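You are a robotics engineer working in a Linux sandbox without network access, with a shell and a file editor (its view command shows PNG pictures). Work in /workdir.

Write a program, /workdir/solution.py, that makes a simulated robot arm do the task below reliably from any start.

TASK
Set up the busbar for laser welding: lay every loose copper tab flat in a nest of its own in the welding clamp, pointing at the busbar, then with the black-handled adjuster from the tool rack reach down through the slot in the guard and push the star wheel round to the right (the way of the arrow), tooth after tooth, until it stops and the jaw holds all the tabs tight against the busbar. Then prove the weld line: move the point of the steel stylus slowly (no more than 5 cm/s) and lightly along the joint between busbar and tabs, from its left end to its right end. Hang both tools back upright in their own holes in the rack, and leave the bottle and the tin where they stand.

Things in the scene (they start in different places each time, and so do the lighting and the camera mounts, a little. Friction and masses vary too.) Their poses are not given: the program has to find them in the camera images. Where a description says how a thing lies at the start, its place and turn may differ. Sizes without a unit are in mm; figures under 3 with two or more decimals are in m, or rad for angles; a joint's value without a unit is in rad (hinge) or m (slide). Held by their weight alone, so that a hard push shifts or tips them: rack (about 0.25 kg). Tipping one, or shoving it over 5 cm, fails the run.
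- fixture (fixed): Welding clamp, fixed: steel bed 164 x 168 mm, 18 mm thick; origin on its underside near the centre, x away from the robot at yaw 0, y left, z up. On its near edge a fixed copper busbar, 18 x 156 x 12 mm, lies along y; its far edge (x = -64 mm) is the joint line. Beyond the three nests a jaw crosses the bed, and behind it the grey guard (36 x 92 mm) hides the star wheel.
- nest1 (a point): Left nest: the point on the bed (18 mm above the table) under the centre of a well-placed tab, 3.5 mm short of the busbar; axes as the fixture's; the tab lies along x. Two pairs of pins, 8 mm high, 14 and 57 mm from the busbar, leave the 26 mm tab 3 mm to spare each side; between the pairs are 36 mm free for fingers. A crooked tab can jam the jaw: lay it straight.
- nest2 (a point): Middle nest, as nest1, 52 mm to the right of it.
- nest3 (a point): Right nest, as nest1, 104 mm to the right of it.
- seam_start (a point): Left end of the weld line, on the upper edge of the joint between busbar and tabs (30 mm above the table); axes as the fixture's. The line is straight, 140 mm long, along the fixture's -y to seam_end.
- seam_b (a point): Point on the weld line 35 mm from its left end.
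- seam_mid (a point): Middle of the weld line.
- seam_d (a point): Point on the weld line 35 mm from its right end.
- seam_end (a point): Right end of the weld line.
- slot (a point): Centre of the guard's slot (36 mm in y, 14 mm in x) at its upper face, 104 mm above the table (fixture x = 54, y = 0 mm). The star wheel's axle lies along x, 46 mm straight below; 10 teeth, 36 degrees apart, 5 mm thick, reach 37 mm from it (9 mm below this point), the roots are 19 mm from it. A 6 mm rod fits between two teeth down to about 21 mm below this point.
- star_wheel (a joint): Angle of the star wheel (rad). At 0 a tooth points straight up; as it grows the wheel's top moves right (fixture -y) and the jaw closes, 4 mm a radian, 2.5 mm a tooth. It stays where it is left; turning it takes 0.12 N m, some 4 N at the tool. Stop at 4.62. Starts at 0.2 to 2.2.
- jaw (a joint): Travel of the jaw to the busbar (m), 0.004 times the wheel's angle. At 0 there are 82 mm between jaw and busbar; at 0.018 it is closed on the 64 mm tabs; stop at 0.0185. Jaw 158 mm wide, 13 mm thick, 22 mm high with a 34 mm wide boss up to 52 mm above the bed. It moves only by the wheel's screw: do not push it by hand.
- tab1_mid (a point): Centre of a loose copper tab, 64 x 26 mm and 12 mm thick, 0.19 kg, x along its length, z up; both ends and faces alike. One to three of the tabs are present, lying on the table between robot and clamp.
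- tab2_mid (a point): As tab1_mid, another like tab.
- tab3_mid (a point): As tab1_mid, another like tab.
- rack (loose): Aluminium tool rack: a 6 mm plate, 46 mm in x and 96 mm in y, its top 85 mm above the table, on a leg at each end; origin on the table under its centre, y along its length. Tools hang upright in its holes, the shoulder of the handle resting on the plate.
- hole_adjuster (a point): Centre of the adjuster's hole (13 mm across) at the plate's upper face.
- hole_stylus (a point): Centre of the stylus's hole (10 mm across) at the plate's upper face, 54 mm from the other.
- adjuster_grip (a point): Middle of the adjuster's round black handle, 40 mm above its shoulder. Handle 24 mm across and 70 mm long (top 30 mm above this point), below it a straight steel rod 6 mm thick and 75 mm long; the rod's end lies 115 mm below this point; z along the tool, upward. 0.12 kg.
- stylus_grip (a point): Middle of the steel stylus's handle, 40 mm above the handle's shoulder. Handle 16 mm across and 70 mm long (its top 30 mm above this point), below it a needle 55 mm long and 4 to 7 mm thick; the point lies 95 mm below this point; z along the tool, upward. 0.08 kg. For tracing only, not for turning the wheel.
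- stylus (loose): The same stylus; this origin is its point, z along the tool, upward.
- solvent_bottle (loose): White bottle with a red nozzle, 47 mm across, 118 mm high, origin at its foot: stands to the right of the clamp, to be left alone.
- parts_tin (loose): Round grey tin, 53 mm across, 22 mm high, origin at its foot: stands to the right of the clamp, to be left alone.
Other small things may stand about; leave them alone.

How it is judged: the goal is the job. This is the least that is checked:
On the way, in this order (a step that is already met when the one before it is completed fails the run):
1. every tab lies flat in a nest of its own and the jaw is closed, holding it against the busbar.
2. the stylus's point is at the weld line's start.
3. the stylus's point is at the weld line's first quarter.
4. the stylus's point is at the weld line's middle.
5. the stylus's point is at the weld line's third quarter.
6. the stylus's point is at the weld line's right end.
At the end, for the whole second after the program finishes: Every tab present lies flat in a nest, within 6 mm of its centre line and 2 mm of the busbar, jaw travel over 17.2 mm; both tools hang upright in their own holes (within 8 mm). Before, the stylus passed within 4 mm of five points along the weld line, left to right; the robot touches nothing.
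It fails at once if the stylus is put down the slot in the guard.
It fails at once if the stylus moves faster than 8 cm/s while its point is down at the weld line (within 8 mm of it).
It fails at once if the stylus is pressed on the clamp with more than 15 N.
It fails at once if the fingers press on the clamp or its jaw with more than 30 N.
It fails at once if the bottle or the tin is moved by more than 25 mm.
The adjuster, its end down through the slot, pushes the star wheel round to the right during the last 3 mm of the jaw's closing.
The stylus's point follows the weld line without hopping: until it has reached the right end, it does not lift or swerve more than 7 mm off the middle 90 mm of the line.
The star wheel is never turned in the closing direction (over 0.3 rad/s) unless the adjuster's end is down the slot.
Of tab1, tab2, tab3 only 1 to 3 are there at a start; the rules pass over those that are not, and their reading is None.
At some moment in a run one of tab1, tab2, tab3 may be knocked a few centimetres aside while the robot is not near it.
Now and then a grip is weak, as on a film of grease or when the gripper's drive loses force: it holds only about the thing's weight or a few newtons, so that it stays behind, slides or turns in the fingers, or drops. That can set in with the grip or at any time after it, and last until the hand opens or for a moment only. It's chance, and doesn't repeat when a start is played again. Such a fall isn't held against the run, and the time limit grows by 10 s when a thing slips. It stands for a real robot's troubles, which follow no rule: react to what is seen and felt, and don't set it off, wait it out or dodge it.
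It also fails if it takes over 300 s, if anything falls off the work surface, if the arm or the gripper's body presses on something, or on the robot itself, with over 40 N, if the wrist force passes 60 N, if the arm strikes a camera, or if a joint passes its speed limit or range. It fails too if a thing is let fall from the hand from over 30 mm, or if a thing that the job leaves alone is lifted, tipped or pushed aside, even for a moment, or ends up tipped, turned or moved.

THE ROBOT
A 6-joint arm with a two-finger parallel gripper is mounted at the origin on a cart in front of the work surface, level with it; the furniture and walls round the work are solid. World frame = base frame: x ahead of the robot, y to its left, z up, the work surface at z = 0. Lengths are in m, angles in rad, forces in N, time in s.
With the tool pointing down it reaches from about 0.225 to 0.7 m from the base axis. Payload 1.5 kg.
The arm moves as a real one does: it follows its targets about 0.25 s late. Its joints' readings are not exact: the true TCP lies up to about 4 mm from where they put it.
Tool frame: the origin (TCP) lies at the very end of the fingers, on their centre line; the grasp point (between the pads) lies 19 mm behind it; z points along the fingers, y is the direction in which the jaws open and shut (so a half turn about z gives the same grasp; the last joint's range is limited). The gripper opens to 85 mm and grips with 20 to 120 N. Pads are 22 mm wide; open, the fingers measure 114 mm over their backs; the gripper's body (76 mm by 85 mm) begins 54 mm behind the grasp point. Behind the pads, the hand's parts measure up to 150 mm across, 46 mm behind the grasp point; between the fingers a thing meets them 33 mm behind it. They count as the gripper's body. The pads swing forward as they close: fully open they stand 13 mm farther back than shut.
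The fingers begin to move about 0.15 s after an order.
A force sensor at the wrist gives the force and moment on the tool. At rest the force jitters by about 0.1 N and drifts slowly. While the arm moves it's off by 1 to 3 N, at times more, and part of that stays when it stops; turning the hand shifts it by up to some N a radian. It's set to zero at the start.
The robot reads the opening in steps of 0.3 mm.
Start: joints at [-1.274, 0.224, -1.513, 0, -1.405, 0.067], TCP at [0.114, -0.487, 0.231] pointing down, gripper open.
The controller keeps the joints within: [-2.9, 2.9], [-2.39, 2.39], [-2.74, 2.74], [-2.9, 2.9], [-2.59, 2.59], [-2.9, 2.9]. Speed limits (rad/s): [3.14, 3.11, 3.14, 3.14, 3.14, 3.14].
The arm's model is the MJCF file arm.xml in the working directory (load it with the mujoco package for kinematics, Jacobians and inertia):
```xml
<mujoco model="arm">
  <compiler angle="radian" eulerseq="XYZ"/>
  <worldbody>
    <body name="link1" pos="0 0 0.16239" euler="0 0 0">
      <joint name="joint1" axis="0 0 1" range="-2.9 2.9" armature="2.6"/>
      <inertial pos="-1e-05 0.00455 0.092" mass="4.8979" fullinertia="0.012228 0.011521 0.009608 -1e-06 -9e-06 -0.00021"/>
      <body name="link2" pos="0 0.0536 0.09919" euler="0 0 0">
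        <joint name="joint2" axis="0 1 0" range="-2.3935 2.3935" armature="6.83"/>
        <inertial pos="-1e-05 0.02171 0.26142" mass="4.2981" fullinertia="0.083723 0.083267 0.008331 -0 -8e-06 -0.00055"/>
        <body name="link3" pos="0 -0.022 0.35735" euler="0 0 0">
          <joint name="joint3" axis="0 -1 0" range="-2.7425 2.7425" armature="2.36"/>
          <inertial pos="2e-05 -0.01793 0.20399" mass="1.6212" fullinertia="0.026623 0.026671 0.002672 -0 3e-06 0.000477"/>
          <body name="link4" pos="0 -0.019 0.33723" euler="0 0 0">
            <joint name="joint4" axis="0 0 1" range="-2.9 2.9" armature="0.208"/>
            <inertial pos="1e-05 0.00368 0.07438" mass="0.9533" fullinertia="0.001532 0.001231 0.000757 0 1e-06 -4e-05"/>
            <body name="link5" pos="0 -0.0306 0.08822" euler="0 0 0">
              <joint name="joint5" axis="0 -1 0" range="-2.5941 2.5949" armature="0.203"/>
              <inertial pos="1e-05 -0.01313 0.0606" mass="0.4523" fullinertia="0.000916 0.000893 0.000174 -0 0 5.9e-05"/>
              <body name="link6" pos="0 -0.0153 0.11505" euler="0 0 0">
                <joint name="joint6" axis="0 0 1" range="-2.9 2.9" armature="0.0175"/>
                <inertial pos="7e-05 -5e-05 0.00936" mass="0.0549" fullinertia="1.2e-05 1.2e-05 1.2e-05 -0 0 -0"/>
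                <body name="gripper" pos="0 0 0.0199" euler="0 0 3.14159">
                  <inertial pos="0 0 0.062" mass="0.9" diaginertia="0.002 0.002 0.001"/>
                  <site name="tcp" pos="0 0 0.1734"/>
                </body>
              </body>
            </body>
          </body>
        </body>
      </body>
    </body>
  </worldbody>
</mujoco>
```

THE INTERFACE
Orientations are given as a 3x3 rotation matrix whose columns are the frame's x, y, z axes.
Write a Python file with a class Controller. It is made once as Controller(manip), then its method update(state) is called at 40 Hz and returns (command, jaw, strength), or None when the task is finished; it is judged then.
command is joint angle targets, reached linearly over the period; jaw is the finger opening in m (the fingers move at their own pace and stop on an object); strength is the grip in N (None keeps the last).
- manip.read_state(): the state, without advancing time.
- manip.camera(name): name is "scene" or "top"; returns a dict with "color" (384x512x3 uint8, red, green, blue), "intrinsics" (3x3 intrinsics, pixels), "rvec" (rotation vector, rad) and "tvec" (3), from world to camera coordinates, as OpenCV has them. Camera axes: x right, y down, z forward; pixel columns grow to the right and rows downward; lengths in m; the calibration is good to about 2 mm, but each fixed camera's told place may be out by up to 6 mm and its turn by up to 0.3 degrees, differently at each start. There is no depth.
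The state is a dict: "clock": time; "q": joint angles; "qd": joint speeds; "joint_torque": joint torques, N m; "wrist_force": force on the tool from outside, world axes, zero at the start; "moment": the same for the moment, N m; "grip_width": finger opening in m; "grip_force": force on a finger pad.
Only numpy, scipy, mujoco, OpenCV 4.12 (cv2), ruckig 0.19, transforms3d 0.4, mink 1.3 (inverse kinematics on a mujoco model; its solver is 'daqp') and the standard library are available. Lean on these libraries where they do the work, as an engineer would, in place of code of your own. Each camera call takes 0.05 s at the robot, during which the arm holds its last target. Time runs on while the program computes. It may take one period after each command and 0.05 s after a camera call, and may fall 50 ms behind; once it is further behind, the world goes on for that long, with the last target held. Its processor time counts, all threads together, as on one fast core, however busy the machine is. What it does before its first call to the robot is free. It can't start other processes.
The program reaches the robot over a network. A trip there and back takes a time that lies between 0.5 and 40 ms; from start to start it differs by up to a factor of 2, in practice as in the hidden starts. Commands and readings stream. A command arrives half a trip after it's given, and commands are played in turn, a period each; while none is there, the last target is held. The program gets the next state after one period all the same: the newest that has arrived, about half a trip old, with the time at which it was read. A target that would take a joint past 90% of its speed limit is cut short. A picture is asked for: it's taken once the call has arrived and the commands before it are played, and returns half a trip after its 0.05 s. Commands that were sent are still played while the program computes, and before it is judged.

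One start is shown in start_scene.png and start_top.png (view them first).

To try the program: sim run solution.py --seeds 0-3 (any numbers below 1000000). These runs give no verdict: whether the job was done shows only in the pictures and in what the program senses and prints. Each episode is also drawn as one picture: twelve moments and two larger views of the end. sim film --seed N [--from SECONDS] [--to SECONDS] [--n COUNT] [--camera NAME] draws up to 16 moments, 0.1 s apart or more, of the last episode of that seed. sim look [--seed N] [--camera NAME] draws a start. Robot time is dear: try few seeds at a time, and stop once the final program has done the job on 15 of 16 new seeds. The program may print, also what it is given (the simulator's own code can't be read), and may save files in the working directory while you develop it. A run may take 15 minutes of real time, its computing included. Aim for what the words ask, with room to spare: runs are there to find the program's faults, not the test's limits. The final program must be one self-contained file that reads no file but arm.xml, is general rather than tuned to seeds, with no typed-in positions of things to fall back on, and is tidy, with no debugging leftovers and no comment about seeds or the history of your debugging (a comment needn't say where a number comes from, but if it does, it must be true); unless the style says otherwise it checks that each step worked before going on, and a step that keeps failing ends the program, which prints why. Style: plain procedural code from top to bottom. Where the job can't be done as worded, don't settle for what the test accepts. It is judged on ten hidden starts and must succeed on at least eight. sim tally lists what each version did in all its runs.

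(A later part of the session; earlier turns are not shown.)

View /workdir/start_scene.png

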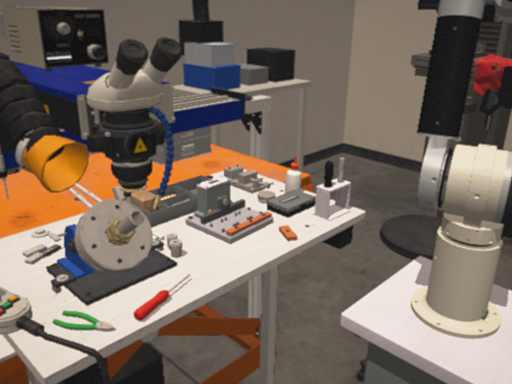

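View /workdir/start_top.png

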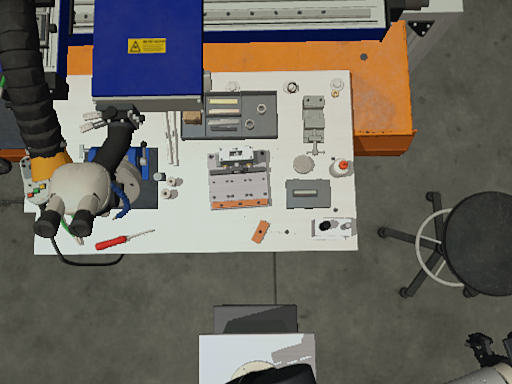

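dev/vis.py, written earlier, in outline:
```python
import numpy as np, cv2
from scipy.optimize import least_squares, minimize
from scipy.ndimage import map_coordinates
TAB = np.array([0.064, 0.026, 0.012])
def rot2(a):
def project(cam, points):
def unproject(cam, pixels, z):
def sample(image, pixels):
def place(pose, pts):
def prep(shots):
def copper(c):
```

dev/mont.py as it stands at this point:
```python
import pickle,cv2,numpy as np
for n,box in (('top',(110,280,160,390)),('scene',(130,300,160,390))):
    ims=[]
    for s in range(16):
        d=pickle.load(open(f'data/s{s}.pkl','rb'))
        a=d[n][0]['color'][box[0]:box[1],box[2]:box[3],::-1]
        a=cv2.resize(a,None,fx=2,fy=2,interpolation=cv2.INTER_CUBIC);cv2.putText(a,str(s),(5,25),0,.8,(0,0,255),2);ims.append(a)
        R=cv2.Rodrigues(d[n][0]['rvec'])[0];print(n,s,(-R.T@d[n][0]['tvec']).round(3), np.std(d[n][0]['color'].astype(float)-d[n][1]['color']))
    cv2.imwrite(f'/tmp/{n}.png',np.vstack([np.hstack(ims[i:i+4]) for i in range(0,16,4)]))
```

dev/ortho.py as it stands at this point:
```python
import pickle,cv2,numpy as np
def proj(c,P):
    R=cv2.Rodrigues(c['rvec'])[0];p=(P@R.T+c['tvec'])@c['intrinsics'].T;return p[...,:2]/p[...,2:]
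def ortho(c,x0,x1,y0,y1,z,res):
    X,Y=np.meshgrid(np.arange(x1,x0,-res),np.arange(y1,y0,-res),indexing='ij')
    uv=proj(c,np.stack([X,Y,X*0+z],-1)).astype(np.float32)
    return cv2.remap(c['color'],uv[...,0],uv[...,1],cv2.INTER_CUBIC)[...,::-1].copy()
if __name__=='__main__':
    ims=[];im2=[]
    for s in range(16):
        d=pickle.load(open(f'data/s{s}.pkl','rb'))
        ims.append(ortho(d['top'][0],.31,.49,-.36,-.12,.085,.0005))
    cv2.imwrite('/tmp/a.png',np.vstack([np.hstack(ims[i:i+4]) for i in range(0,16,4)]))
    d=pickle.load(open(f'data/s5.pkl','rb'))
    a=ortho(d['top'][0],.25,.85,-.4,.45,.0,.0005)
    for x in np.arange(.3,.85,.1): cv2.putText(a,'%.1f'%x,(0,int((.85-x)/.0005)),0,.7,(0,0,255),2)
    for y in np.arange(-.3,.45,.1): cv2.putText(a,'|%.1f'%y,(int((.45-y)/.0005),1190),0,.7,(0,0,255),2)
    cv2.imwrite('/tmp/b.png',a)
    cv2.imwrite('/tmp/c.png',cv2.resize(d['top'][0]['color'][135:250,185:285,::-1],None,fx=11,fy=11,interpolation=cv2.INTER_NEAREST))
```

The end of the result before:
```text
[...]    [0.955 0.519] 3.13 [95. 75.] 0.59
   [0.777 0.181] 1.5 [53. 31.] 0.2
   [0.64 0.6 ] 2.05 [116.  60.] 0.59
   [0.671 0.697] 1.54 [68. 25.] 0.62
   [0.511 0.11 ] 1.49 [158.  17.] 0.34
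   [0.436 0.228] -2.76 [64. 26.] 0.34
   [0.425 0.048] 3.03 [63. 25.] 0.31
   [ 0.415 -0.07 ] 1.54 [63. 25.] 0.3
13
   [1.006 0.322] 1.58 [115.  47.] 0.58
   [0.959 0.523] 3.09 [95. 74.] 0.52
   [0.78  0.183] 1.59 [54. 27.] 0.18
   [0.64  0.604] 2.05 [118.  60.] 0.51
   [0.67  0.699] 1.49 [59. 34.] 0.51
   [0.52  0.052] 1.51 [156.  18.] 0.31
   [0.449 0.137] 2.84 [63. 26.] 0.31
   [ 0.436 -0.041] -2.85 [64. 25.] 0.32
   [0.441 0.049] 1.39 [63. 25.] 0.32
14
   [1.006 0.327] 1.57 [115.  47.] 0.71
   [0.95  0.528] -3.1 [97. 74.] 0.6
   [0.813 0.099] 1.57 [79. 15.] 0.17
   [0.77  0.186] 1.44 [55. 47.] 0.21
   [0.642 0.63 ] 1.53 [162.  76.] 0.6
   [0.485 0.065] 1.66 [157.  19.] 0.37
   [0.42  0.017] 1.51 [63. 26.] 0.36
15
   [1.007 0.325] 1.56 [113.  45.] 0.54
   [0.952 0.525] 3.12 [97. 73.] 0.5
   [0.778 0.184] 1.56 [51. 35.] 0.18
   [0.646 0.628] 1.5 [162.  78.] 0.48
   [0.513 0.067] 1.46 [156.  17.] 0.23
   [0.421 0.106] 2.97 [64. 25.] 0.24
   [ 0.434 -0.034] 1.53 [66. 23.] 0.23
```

```bash
cd /workdir; cat > dev/t2.py <<'E'
import sys;sys.path.insert(0,'dev')
from vis import *
import pickle
acc={z:[] for z in (.022,.030,.104)};sc=[]
for s in range(16):
    d=pickle.load(open(f'data/s{s}.pkl','rb'));c=prep(d['top'])
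    b=[b for b in blobs(c) if b[2][0]>.14 and b[2][1]<.025][0]
    eye=-c['R'].T@c['tvec']
    ctr=unproject(c,project(c,np.r_[b[0],.01]),.026); yaw=b[1]-np.pi/2
    pose=np.r_[ctr+rot2(yaw)@[.073,0],yaw]
    X,Y=np.meshgrid(np.arange(.1,-.1,-.00025),np.arange(.1,-.1,-.00025),indexing='ij')
    for z in acc:
        uv=project(c,place(pose,np.stack([X,Y,X*0+z],-1))).astype(np.float32)
        acc[z].append(cv2.remap(c['rgb'],uv[...,0],uv[...,1],cv2.INTER_CUBIC))
ims=[np.clip(np.mean(acc[z],0),0,255).astype(np.uint8)[...,::-1].copy() for z in (.022,.104)]
cv2.imwrite('/tmp/a.png',np.hstack(ims))
g=np.mean(acc[.022],0).mean(2)
from scipy.ndimage import gaussian_filter,minimum_filter
for z in (.022,.030):
  g=np.mean(acc[z],0).mean(2)
  h=gaussian_filter(g,6)-gaussian_filter(g,16)
  print(z,[(round(X[i,j]*1e3,1),round(Y[i,j]*1e3,1)) for i,j in zip(*np.nonzero((h==minimum_filter(h,20))&(h<-14)))])
E
python dev/t2.py | sed 's/np.float64//g'
```

View /tmp/a.png

```text
0.022 [((87.8), (45.5)), ((87.8), (0.2)), ((87.8), (-39.8)), ((77.7), (-0.0)), ((77.5), (17.0)), ((76.7), (-12.0)), ((76.5), (9.2)), ((70.2), (-49.3)), ((69.7), (55.0)), ((69.5), (19.2)), ((69.2), (-57.0)), ((68.2), (73.2)), ((68.2), (-74.0)), ((60.2), (44.7)), ((60.0), (-39.5)), ((50.7), (33.0)), ((50.2), (45.0)), ((50.2), (21.2)), ((50.2), (-22.0)), ((50.2), (-29.5)), ((50.2), (-43.3)), ((49.7), (3.0)), ((40.5), (-43.8)), ((40.2), (43.7)), ((40.2), (11.2)), ((40.2), (-9.3)), ((39.7), (23.0)), ((39.7), (-23.5)), ((38.0), (54.5)), ((38.0), (-55.3)), ((18.2), (13.7)), ((18.2), (-12.8)), ((17.5), (-43.0)), ((17.0), (75.2)), ((17.0), (-33.3)), ((17.0), (-76.0)), ((16.0), (-26.3)), ((15.5), (51.2)), ((15.5), (37.7)), ((15.5), (31.7)), ((-7.0), (-71.3)), ((-7.3), (32.5)), ((-7.3), (18.5)), ((-7.3), (-19.3)), ((-7.3), (-33.3)), ((-7.5), (70.5)), ((-33.5), (-83.8)), ((-50.3), (-32.8)), ((-50.3), (-72.5)), ((-50.5), (71.0)), ((-50.5), (31.5)), ((-50.5), (19.0)), ((-50.5), (-20.5)), ((-57.3), (-83.8)), ((-73.8), (-0.0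)), ((-73.8), (-52.5)), ((-74.3), (52.2)), ((-84.5), (44.0)), ((-84.5), (9.7)), ((-84.5), (-29.3)), ((-84.5), (-36.8)), ((-84.8), (60.7)), ((-84.8), (29.5)), ((-84.8), (-3.3)), ((-84.8), (-9.3)), ((-84.8), (-17.0)), ((-85.0), (76.0)), ((-85.0), (1.2)), ((-85.0), (-61.3)), ((-85.0), (-75.8))]
0.03 [((86.0), (-39.8)), ((85.8), (45.0)), ((85.8), (-0.3)), ((75.7), (-0.0)), ((75.5), (16.7)), ((74.7), (8.7)), ((74.7), (-12.3)), ((68.5), (-49.3)), ((67.7), (54.5)), ((67.5), (19.0)), ((67.5), (-57.0)), ((66.5), (-74.0)), ((66.2), (72.5)), ((58.2), (44.5)), ((58.2), (-39.3)), ((48.7), (32.2)), ((48.5), (44.5)), ((48.5), (21.0)), ((48.5), (-22.3)), ((48.5), (-29.5)), ((48.5), (-43.3)), ((48.0), (2.7)), ((38.7), (-43.8)), ((38.5), (43.2)), ((38.5), (11.0)), ((38.5), (-9.3)), ((38.2), (-23.8)), ((38.0), (22.5)), ((36.2), (54.0)), ((36.2), (-55.3)), ((16.5), (13.2)), ((16.5), (-13.0)), ((15.7), (-42.8)), ((15.5), (74.5)), ((15.5), (-75.8)), ((15.2), (-33.0)), ((15.0), (-62.3)), ((14.5), (-26.5)), ((14.2), (36.7)), ((14.0), (51.0)), ((14.0), (31.7)), ((-8.5), (-71.3)), ((-8.8), (69.7)), ((-8.8), (32.0)), ((-8.8), (18.0)), ((-8.8), (-19.5)), ((-8.8), (-33.5)), ((-34.8), (-83.5)), ((-51.5), (31.0)), ((-51.5), (18.7)), ((-51.5), (-32.8)), ((-51.5), (-72.3)), ((-51.8), (70.2)), ((-51.8), (-20.5)), ((-58.3), (-83.5)), ((-74.8), (-0.3)), ((-74.8), (-52.5)), ((-75.0), (51.7)), ((-85.0), (36.7)), ((-85.5), (60.0)), ((-85.5), (43.5)), ((-85.5), (9.5)), ((-85.5), (-9.5)), ((-85.5), (-29.5)), ((-85.5), (-37.0)), ((-85.8), (29.0)), ((-85.8), (-3.5)), ((-85.8), (-17.5)), ((-85.8), (-60.8)), ((-85.8), (-75.5)), ((-86.0), (75.2)), ((-86.0), (1.5))]
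```

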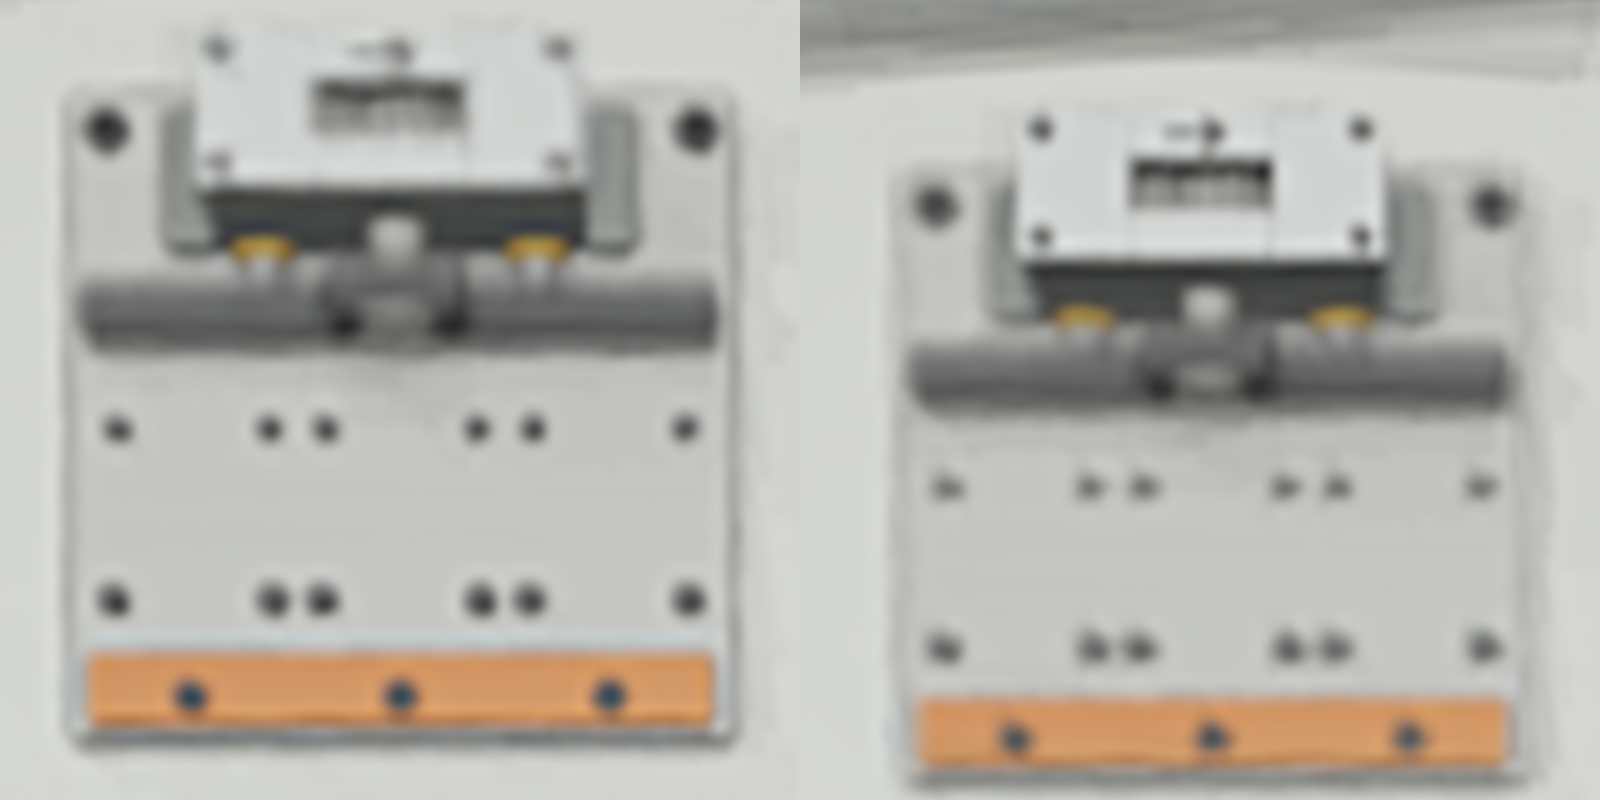

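```bash
cd /workdir; cat > dev/exp1.py <<'E'
import sys;sys.path.insert(0,'/workdir/dev')
from vis import *
import pickle,time,mujoco,mink,ruckig
from types import SimpleNamespace
DT=.025
def frame(yaw):
    c,s=np.cos(yaw),np.sin(yaw);return np.array([[c,s,0],[s,-c,0],[0,0,-1.]])
def fk(b,q):
    b.fk.qpos[:]=q;mujoco.mj_kinematics(b.model,b.fk);return b.fk.site_xpos[0].copy(),b.fk.site_xmat[0].reshape(3,3).copy()
def step(b,pose):
    b.pose=np.array(pose,float)
    b.task.set_target(mink.SE3.from_rotation_and_translation(mink.SO3.from_matrix(frame(pose[3])),b.pose[:3]))
    for _ in range(2): b.cfg.integrate_inplace(mink.solve_ik(b.cfg,[b.task],1.,'daqp',damping=1e-9),1.)
    yield b.cfg.q.copy(),b.jaw,b.strength
    s=b.state;b.p=fk(b,s['q'])[0]
    b.log.append(np.r_[s['clock'],b.pose[:3],b.p,s['wrist_force'],s['moment'],s['grip_width'],s['grip_force'],s['q'],s['joint_torque']])
def wait(b,t):
    for _ in range(round(t/DT)): yield from step(b,b.pose)
def move(b,goal,v=.3,a=1.):
    s=b.pose.copy();d=np.array(goal)-s;L=max(np.linalg.norm(d[:3]),abs(d[3])*.15,1e-6)
    i=ruckig.InputParameter(1);i.current_position=[0];i.target_position=[L];i.max_velocity=[v];i.max_acceleration=[a];i.max_jerk=[a*8]
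    t=ruckig.Trajectory(1);ruckig.Ruckig(1).calculate(i,t)
    for k in np.arange(DT,t.duration+DT,DT): yield from step(b,s+d*t.at_time(min(k,t.duration))[0][0]/L)
def probe(b,d,v,dist,thr):
    yield from wait(b,.5)
    f0=np.mean([l[7:10] for l in b.log[-6:]],0);d=np.array(d,float)
    for _ in range(int(dist/v/DT)):
        yield from step(b,b.pose+np.r_[d*v*DT,0])
        if -(b.state['wrist_force']-f0)@d>thr: break
    print('probe',b.state['clock'],b.pose,b.p)
    p=b.p.copy()
    yield from wait(b,.6)
    return p
def job(b):
    c=prep([b.m.camera('top')]);bl=blobs(c)
    bb=[x for x in bl if x[2][0]>.14 and x[2][1]<.025][0]
    ctr=unproject(c,project(c,np.r_[bb[0],.01]),.026); yaw=bb[1]-np.pi/2
    F=np.r_[ctr+rot2(yaw)@[.073,0],yaw]
    tabs=[x for x in bl if abs(x[2][0]-.064)<.006 and abs(x[2][1]-.026)<.004 and x[0][0]<.6]
    b.jaw=0
    yield from move(b,[.3,-.25,.25,0])
    yield from move(b,np.r_[place(F,[-.0285,0,.25]),yaw])
    yield from move(b,np.r_[place(F,[-.0285,0,.03]),yaw])
    p=yield from probe(b,[0,0,-1],.005,.03,3)
    dz=p[2]-.018
    yield from move(b,np.r_[place(F,[-.0285,0,.05]),yaw])
    t=tabs[0];ty=(t[1]+np.pi/2)%np.pi-np.pi/2
    b.jaw=.06
    yield from move(b,np.r_[t[0],.06,ty])
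    yield from move(b,np.r_[t[0],.003+dz,ty],.1)
    yield from wait(b,.5)
    b.jaw=0;b.strength=60
    yield from wait(b,1.5)
    yield from move(b,np.r_[t[0],.02+dz,ty],.1)
    yield from wait(b,.7)
    b.pics.append([b.m.camera(n) for n in ('top','scene')])
    p=yield from probe(b,[0,0,-1],.01,.03,3)
    b.jaw=.05
    yield from wait(b,1.)
    yield from move(b,np.r_[t[0],.1,ty])
    yield from move(b,[.26,0,.15,0])
    yield from wait(b,.5)
    b.pics.append([b.m.camera(n) for n in ('top','scene')])
    pickle.dump((np.array(b.log),b.pics),open('/workdir/data/exp1.pkl','wb'))
class Controller:
    def __init__(s,m):
        model=mujoco.MjModel.from_xml_path('arm.xml')
        b=s.b=SimpleNamespace(m=m,model=model,fk=mujoco.MjData(model),cfg=mink.Configuration(model),task=mink.FrameTask('tcp','site',1.,.3),jaw=.085,strength=40,log=[],pics=[])
        b.state=m.read_state();b.cfg.update(b.state['q']);p,R=fk(b,b.state['q']);b.pose=np.r_[p,np.arctan2(R[1,0],R[0,0])];print(b.pose)
        s.g=job(b)
    def update(s,st):
        s.b.state=st;return next(s.g,None)
E
cat > dev/plot.py <<'E'
import numpy as np,cv2
def plot(t,rows,fn='/tmp/p.png',W=1800,H=220,marks=()):
    out=[]
    for name,Y in rows:
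        Y=np.array(Y).reshape(len(t),-1);im=np.full((H,W,3),255,np.uint8);lo,hi=Y.min(),Y.max()+1e-9
        X=((t-t[0])/(t[-1]-t[0])*(W-70)+60)
        st=max(1,int((t[-1]-t[0])/30))
        for k in np.arange(np.ceil(t[0]),t[-1],st):
            x=int(np.interp(k,t,X));cv2.line(im,(x,0),(x,H),(225,225,225));cv2.putText(im,'%d'%k,(x,H-2),0,.4,(0,0,0))
        for v in np.linspace(lo,hi,5):
            y=int(H-15-(v-lo)/(hi-lo)*(H-30));cv2.line(im,(60,y),(W,y),(225,225,225));cv2.putText(im,'%.4g'%v,(0,y+4),0,.4,(0,0,0))
        for j in range(Y.shape[1]):
            cv2.polylines(im,[np.c_[X,H-15-(Y[:,j]-lo)/(hi-lo)*(H-30)].astype(np.int32)],False,[(0,0,220),(0,150,0),(220,0,0),(0,0,0),(200,0,200),(0,170,200)][j],1,cv2.LINE_AA)
        cv2.putText(im,name,(70,14),0,.55,(0,0,0));out.append(im)
    cv2.imwrite(fn,np.vstack(out))
E
sim run dev/exp1.py --seeds 2; python -c "
import sys;sys.path.insert(0,'dev')
from plot import *;import pickle
L,P=pickle.load(open('data/exp1.pkl','rb'))
plot(L[:,0],[('p',L[:,4:7]),('err mm',np.clip((L[:,4:7]-L[:,1:4])*1e3,-4,4)),('F',L[:,7:10]),('Fc',np.clip(L[:,7:10],-4,4)),('M',L[:,10:13]),('w',L[:,13]),('gf',L[:,14])])
print(np.unique(np.diff(L[:,0]).round(3),return_counts=True))
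cv2.imwrite('/tmp/a.png',cv2.resize(np.vstack([np.hstack([c['color'][...,::-1] for c in p]) for p in P]),None,fx=1.7,fy=1.7))
"
```

View /tmp/p.png

View /tmp/a.png

```text
seed 2: ran (21.87 s)
  peaks (forces smoothed over 0.04 s; joint_speed as a share of its limit): {'wrist_N': 28.98, 'joint_speed': 0.26}
  printed:
    [ 0.1138462  -0.4865897   0.23071728 -1.34101067]
    probe 7.5833 [ 0.52856792  0.03249699  0.01625    -0.09909345] [0.52857531 0.03268736 0.01755873]
    probe 16.2333 [4.44761450e-01 1.95488851e-01 3.08733629e-04 4.06274329e-01] [0.44484048 0.19550616 0.00291559]
seed 2 drawn, picture: /workdir/pics/film_19_2.png
1 run
(array([0.025, 0.15 ]), array([809,   1]))
```

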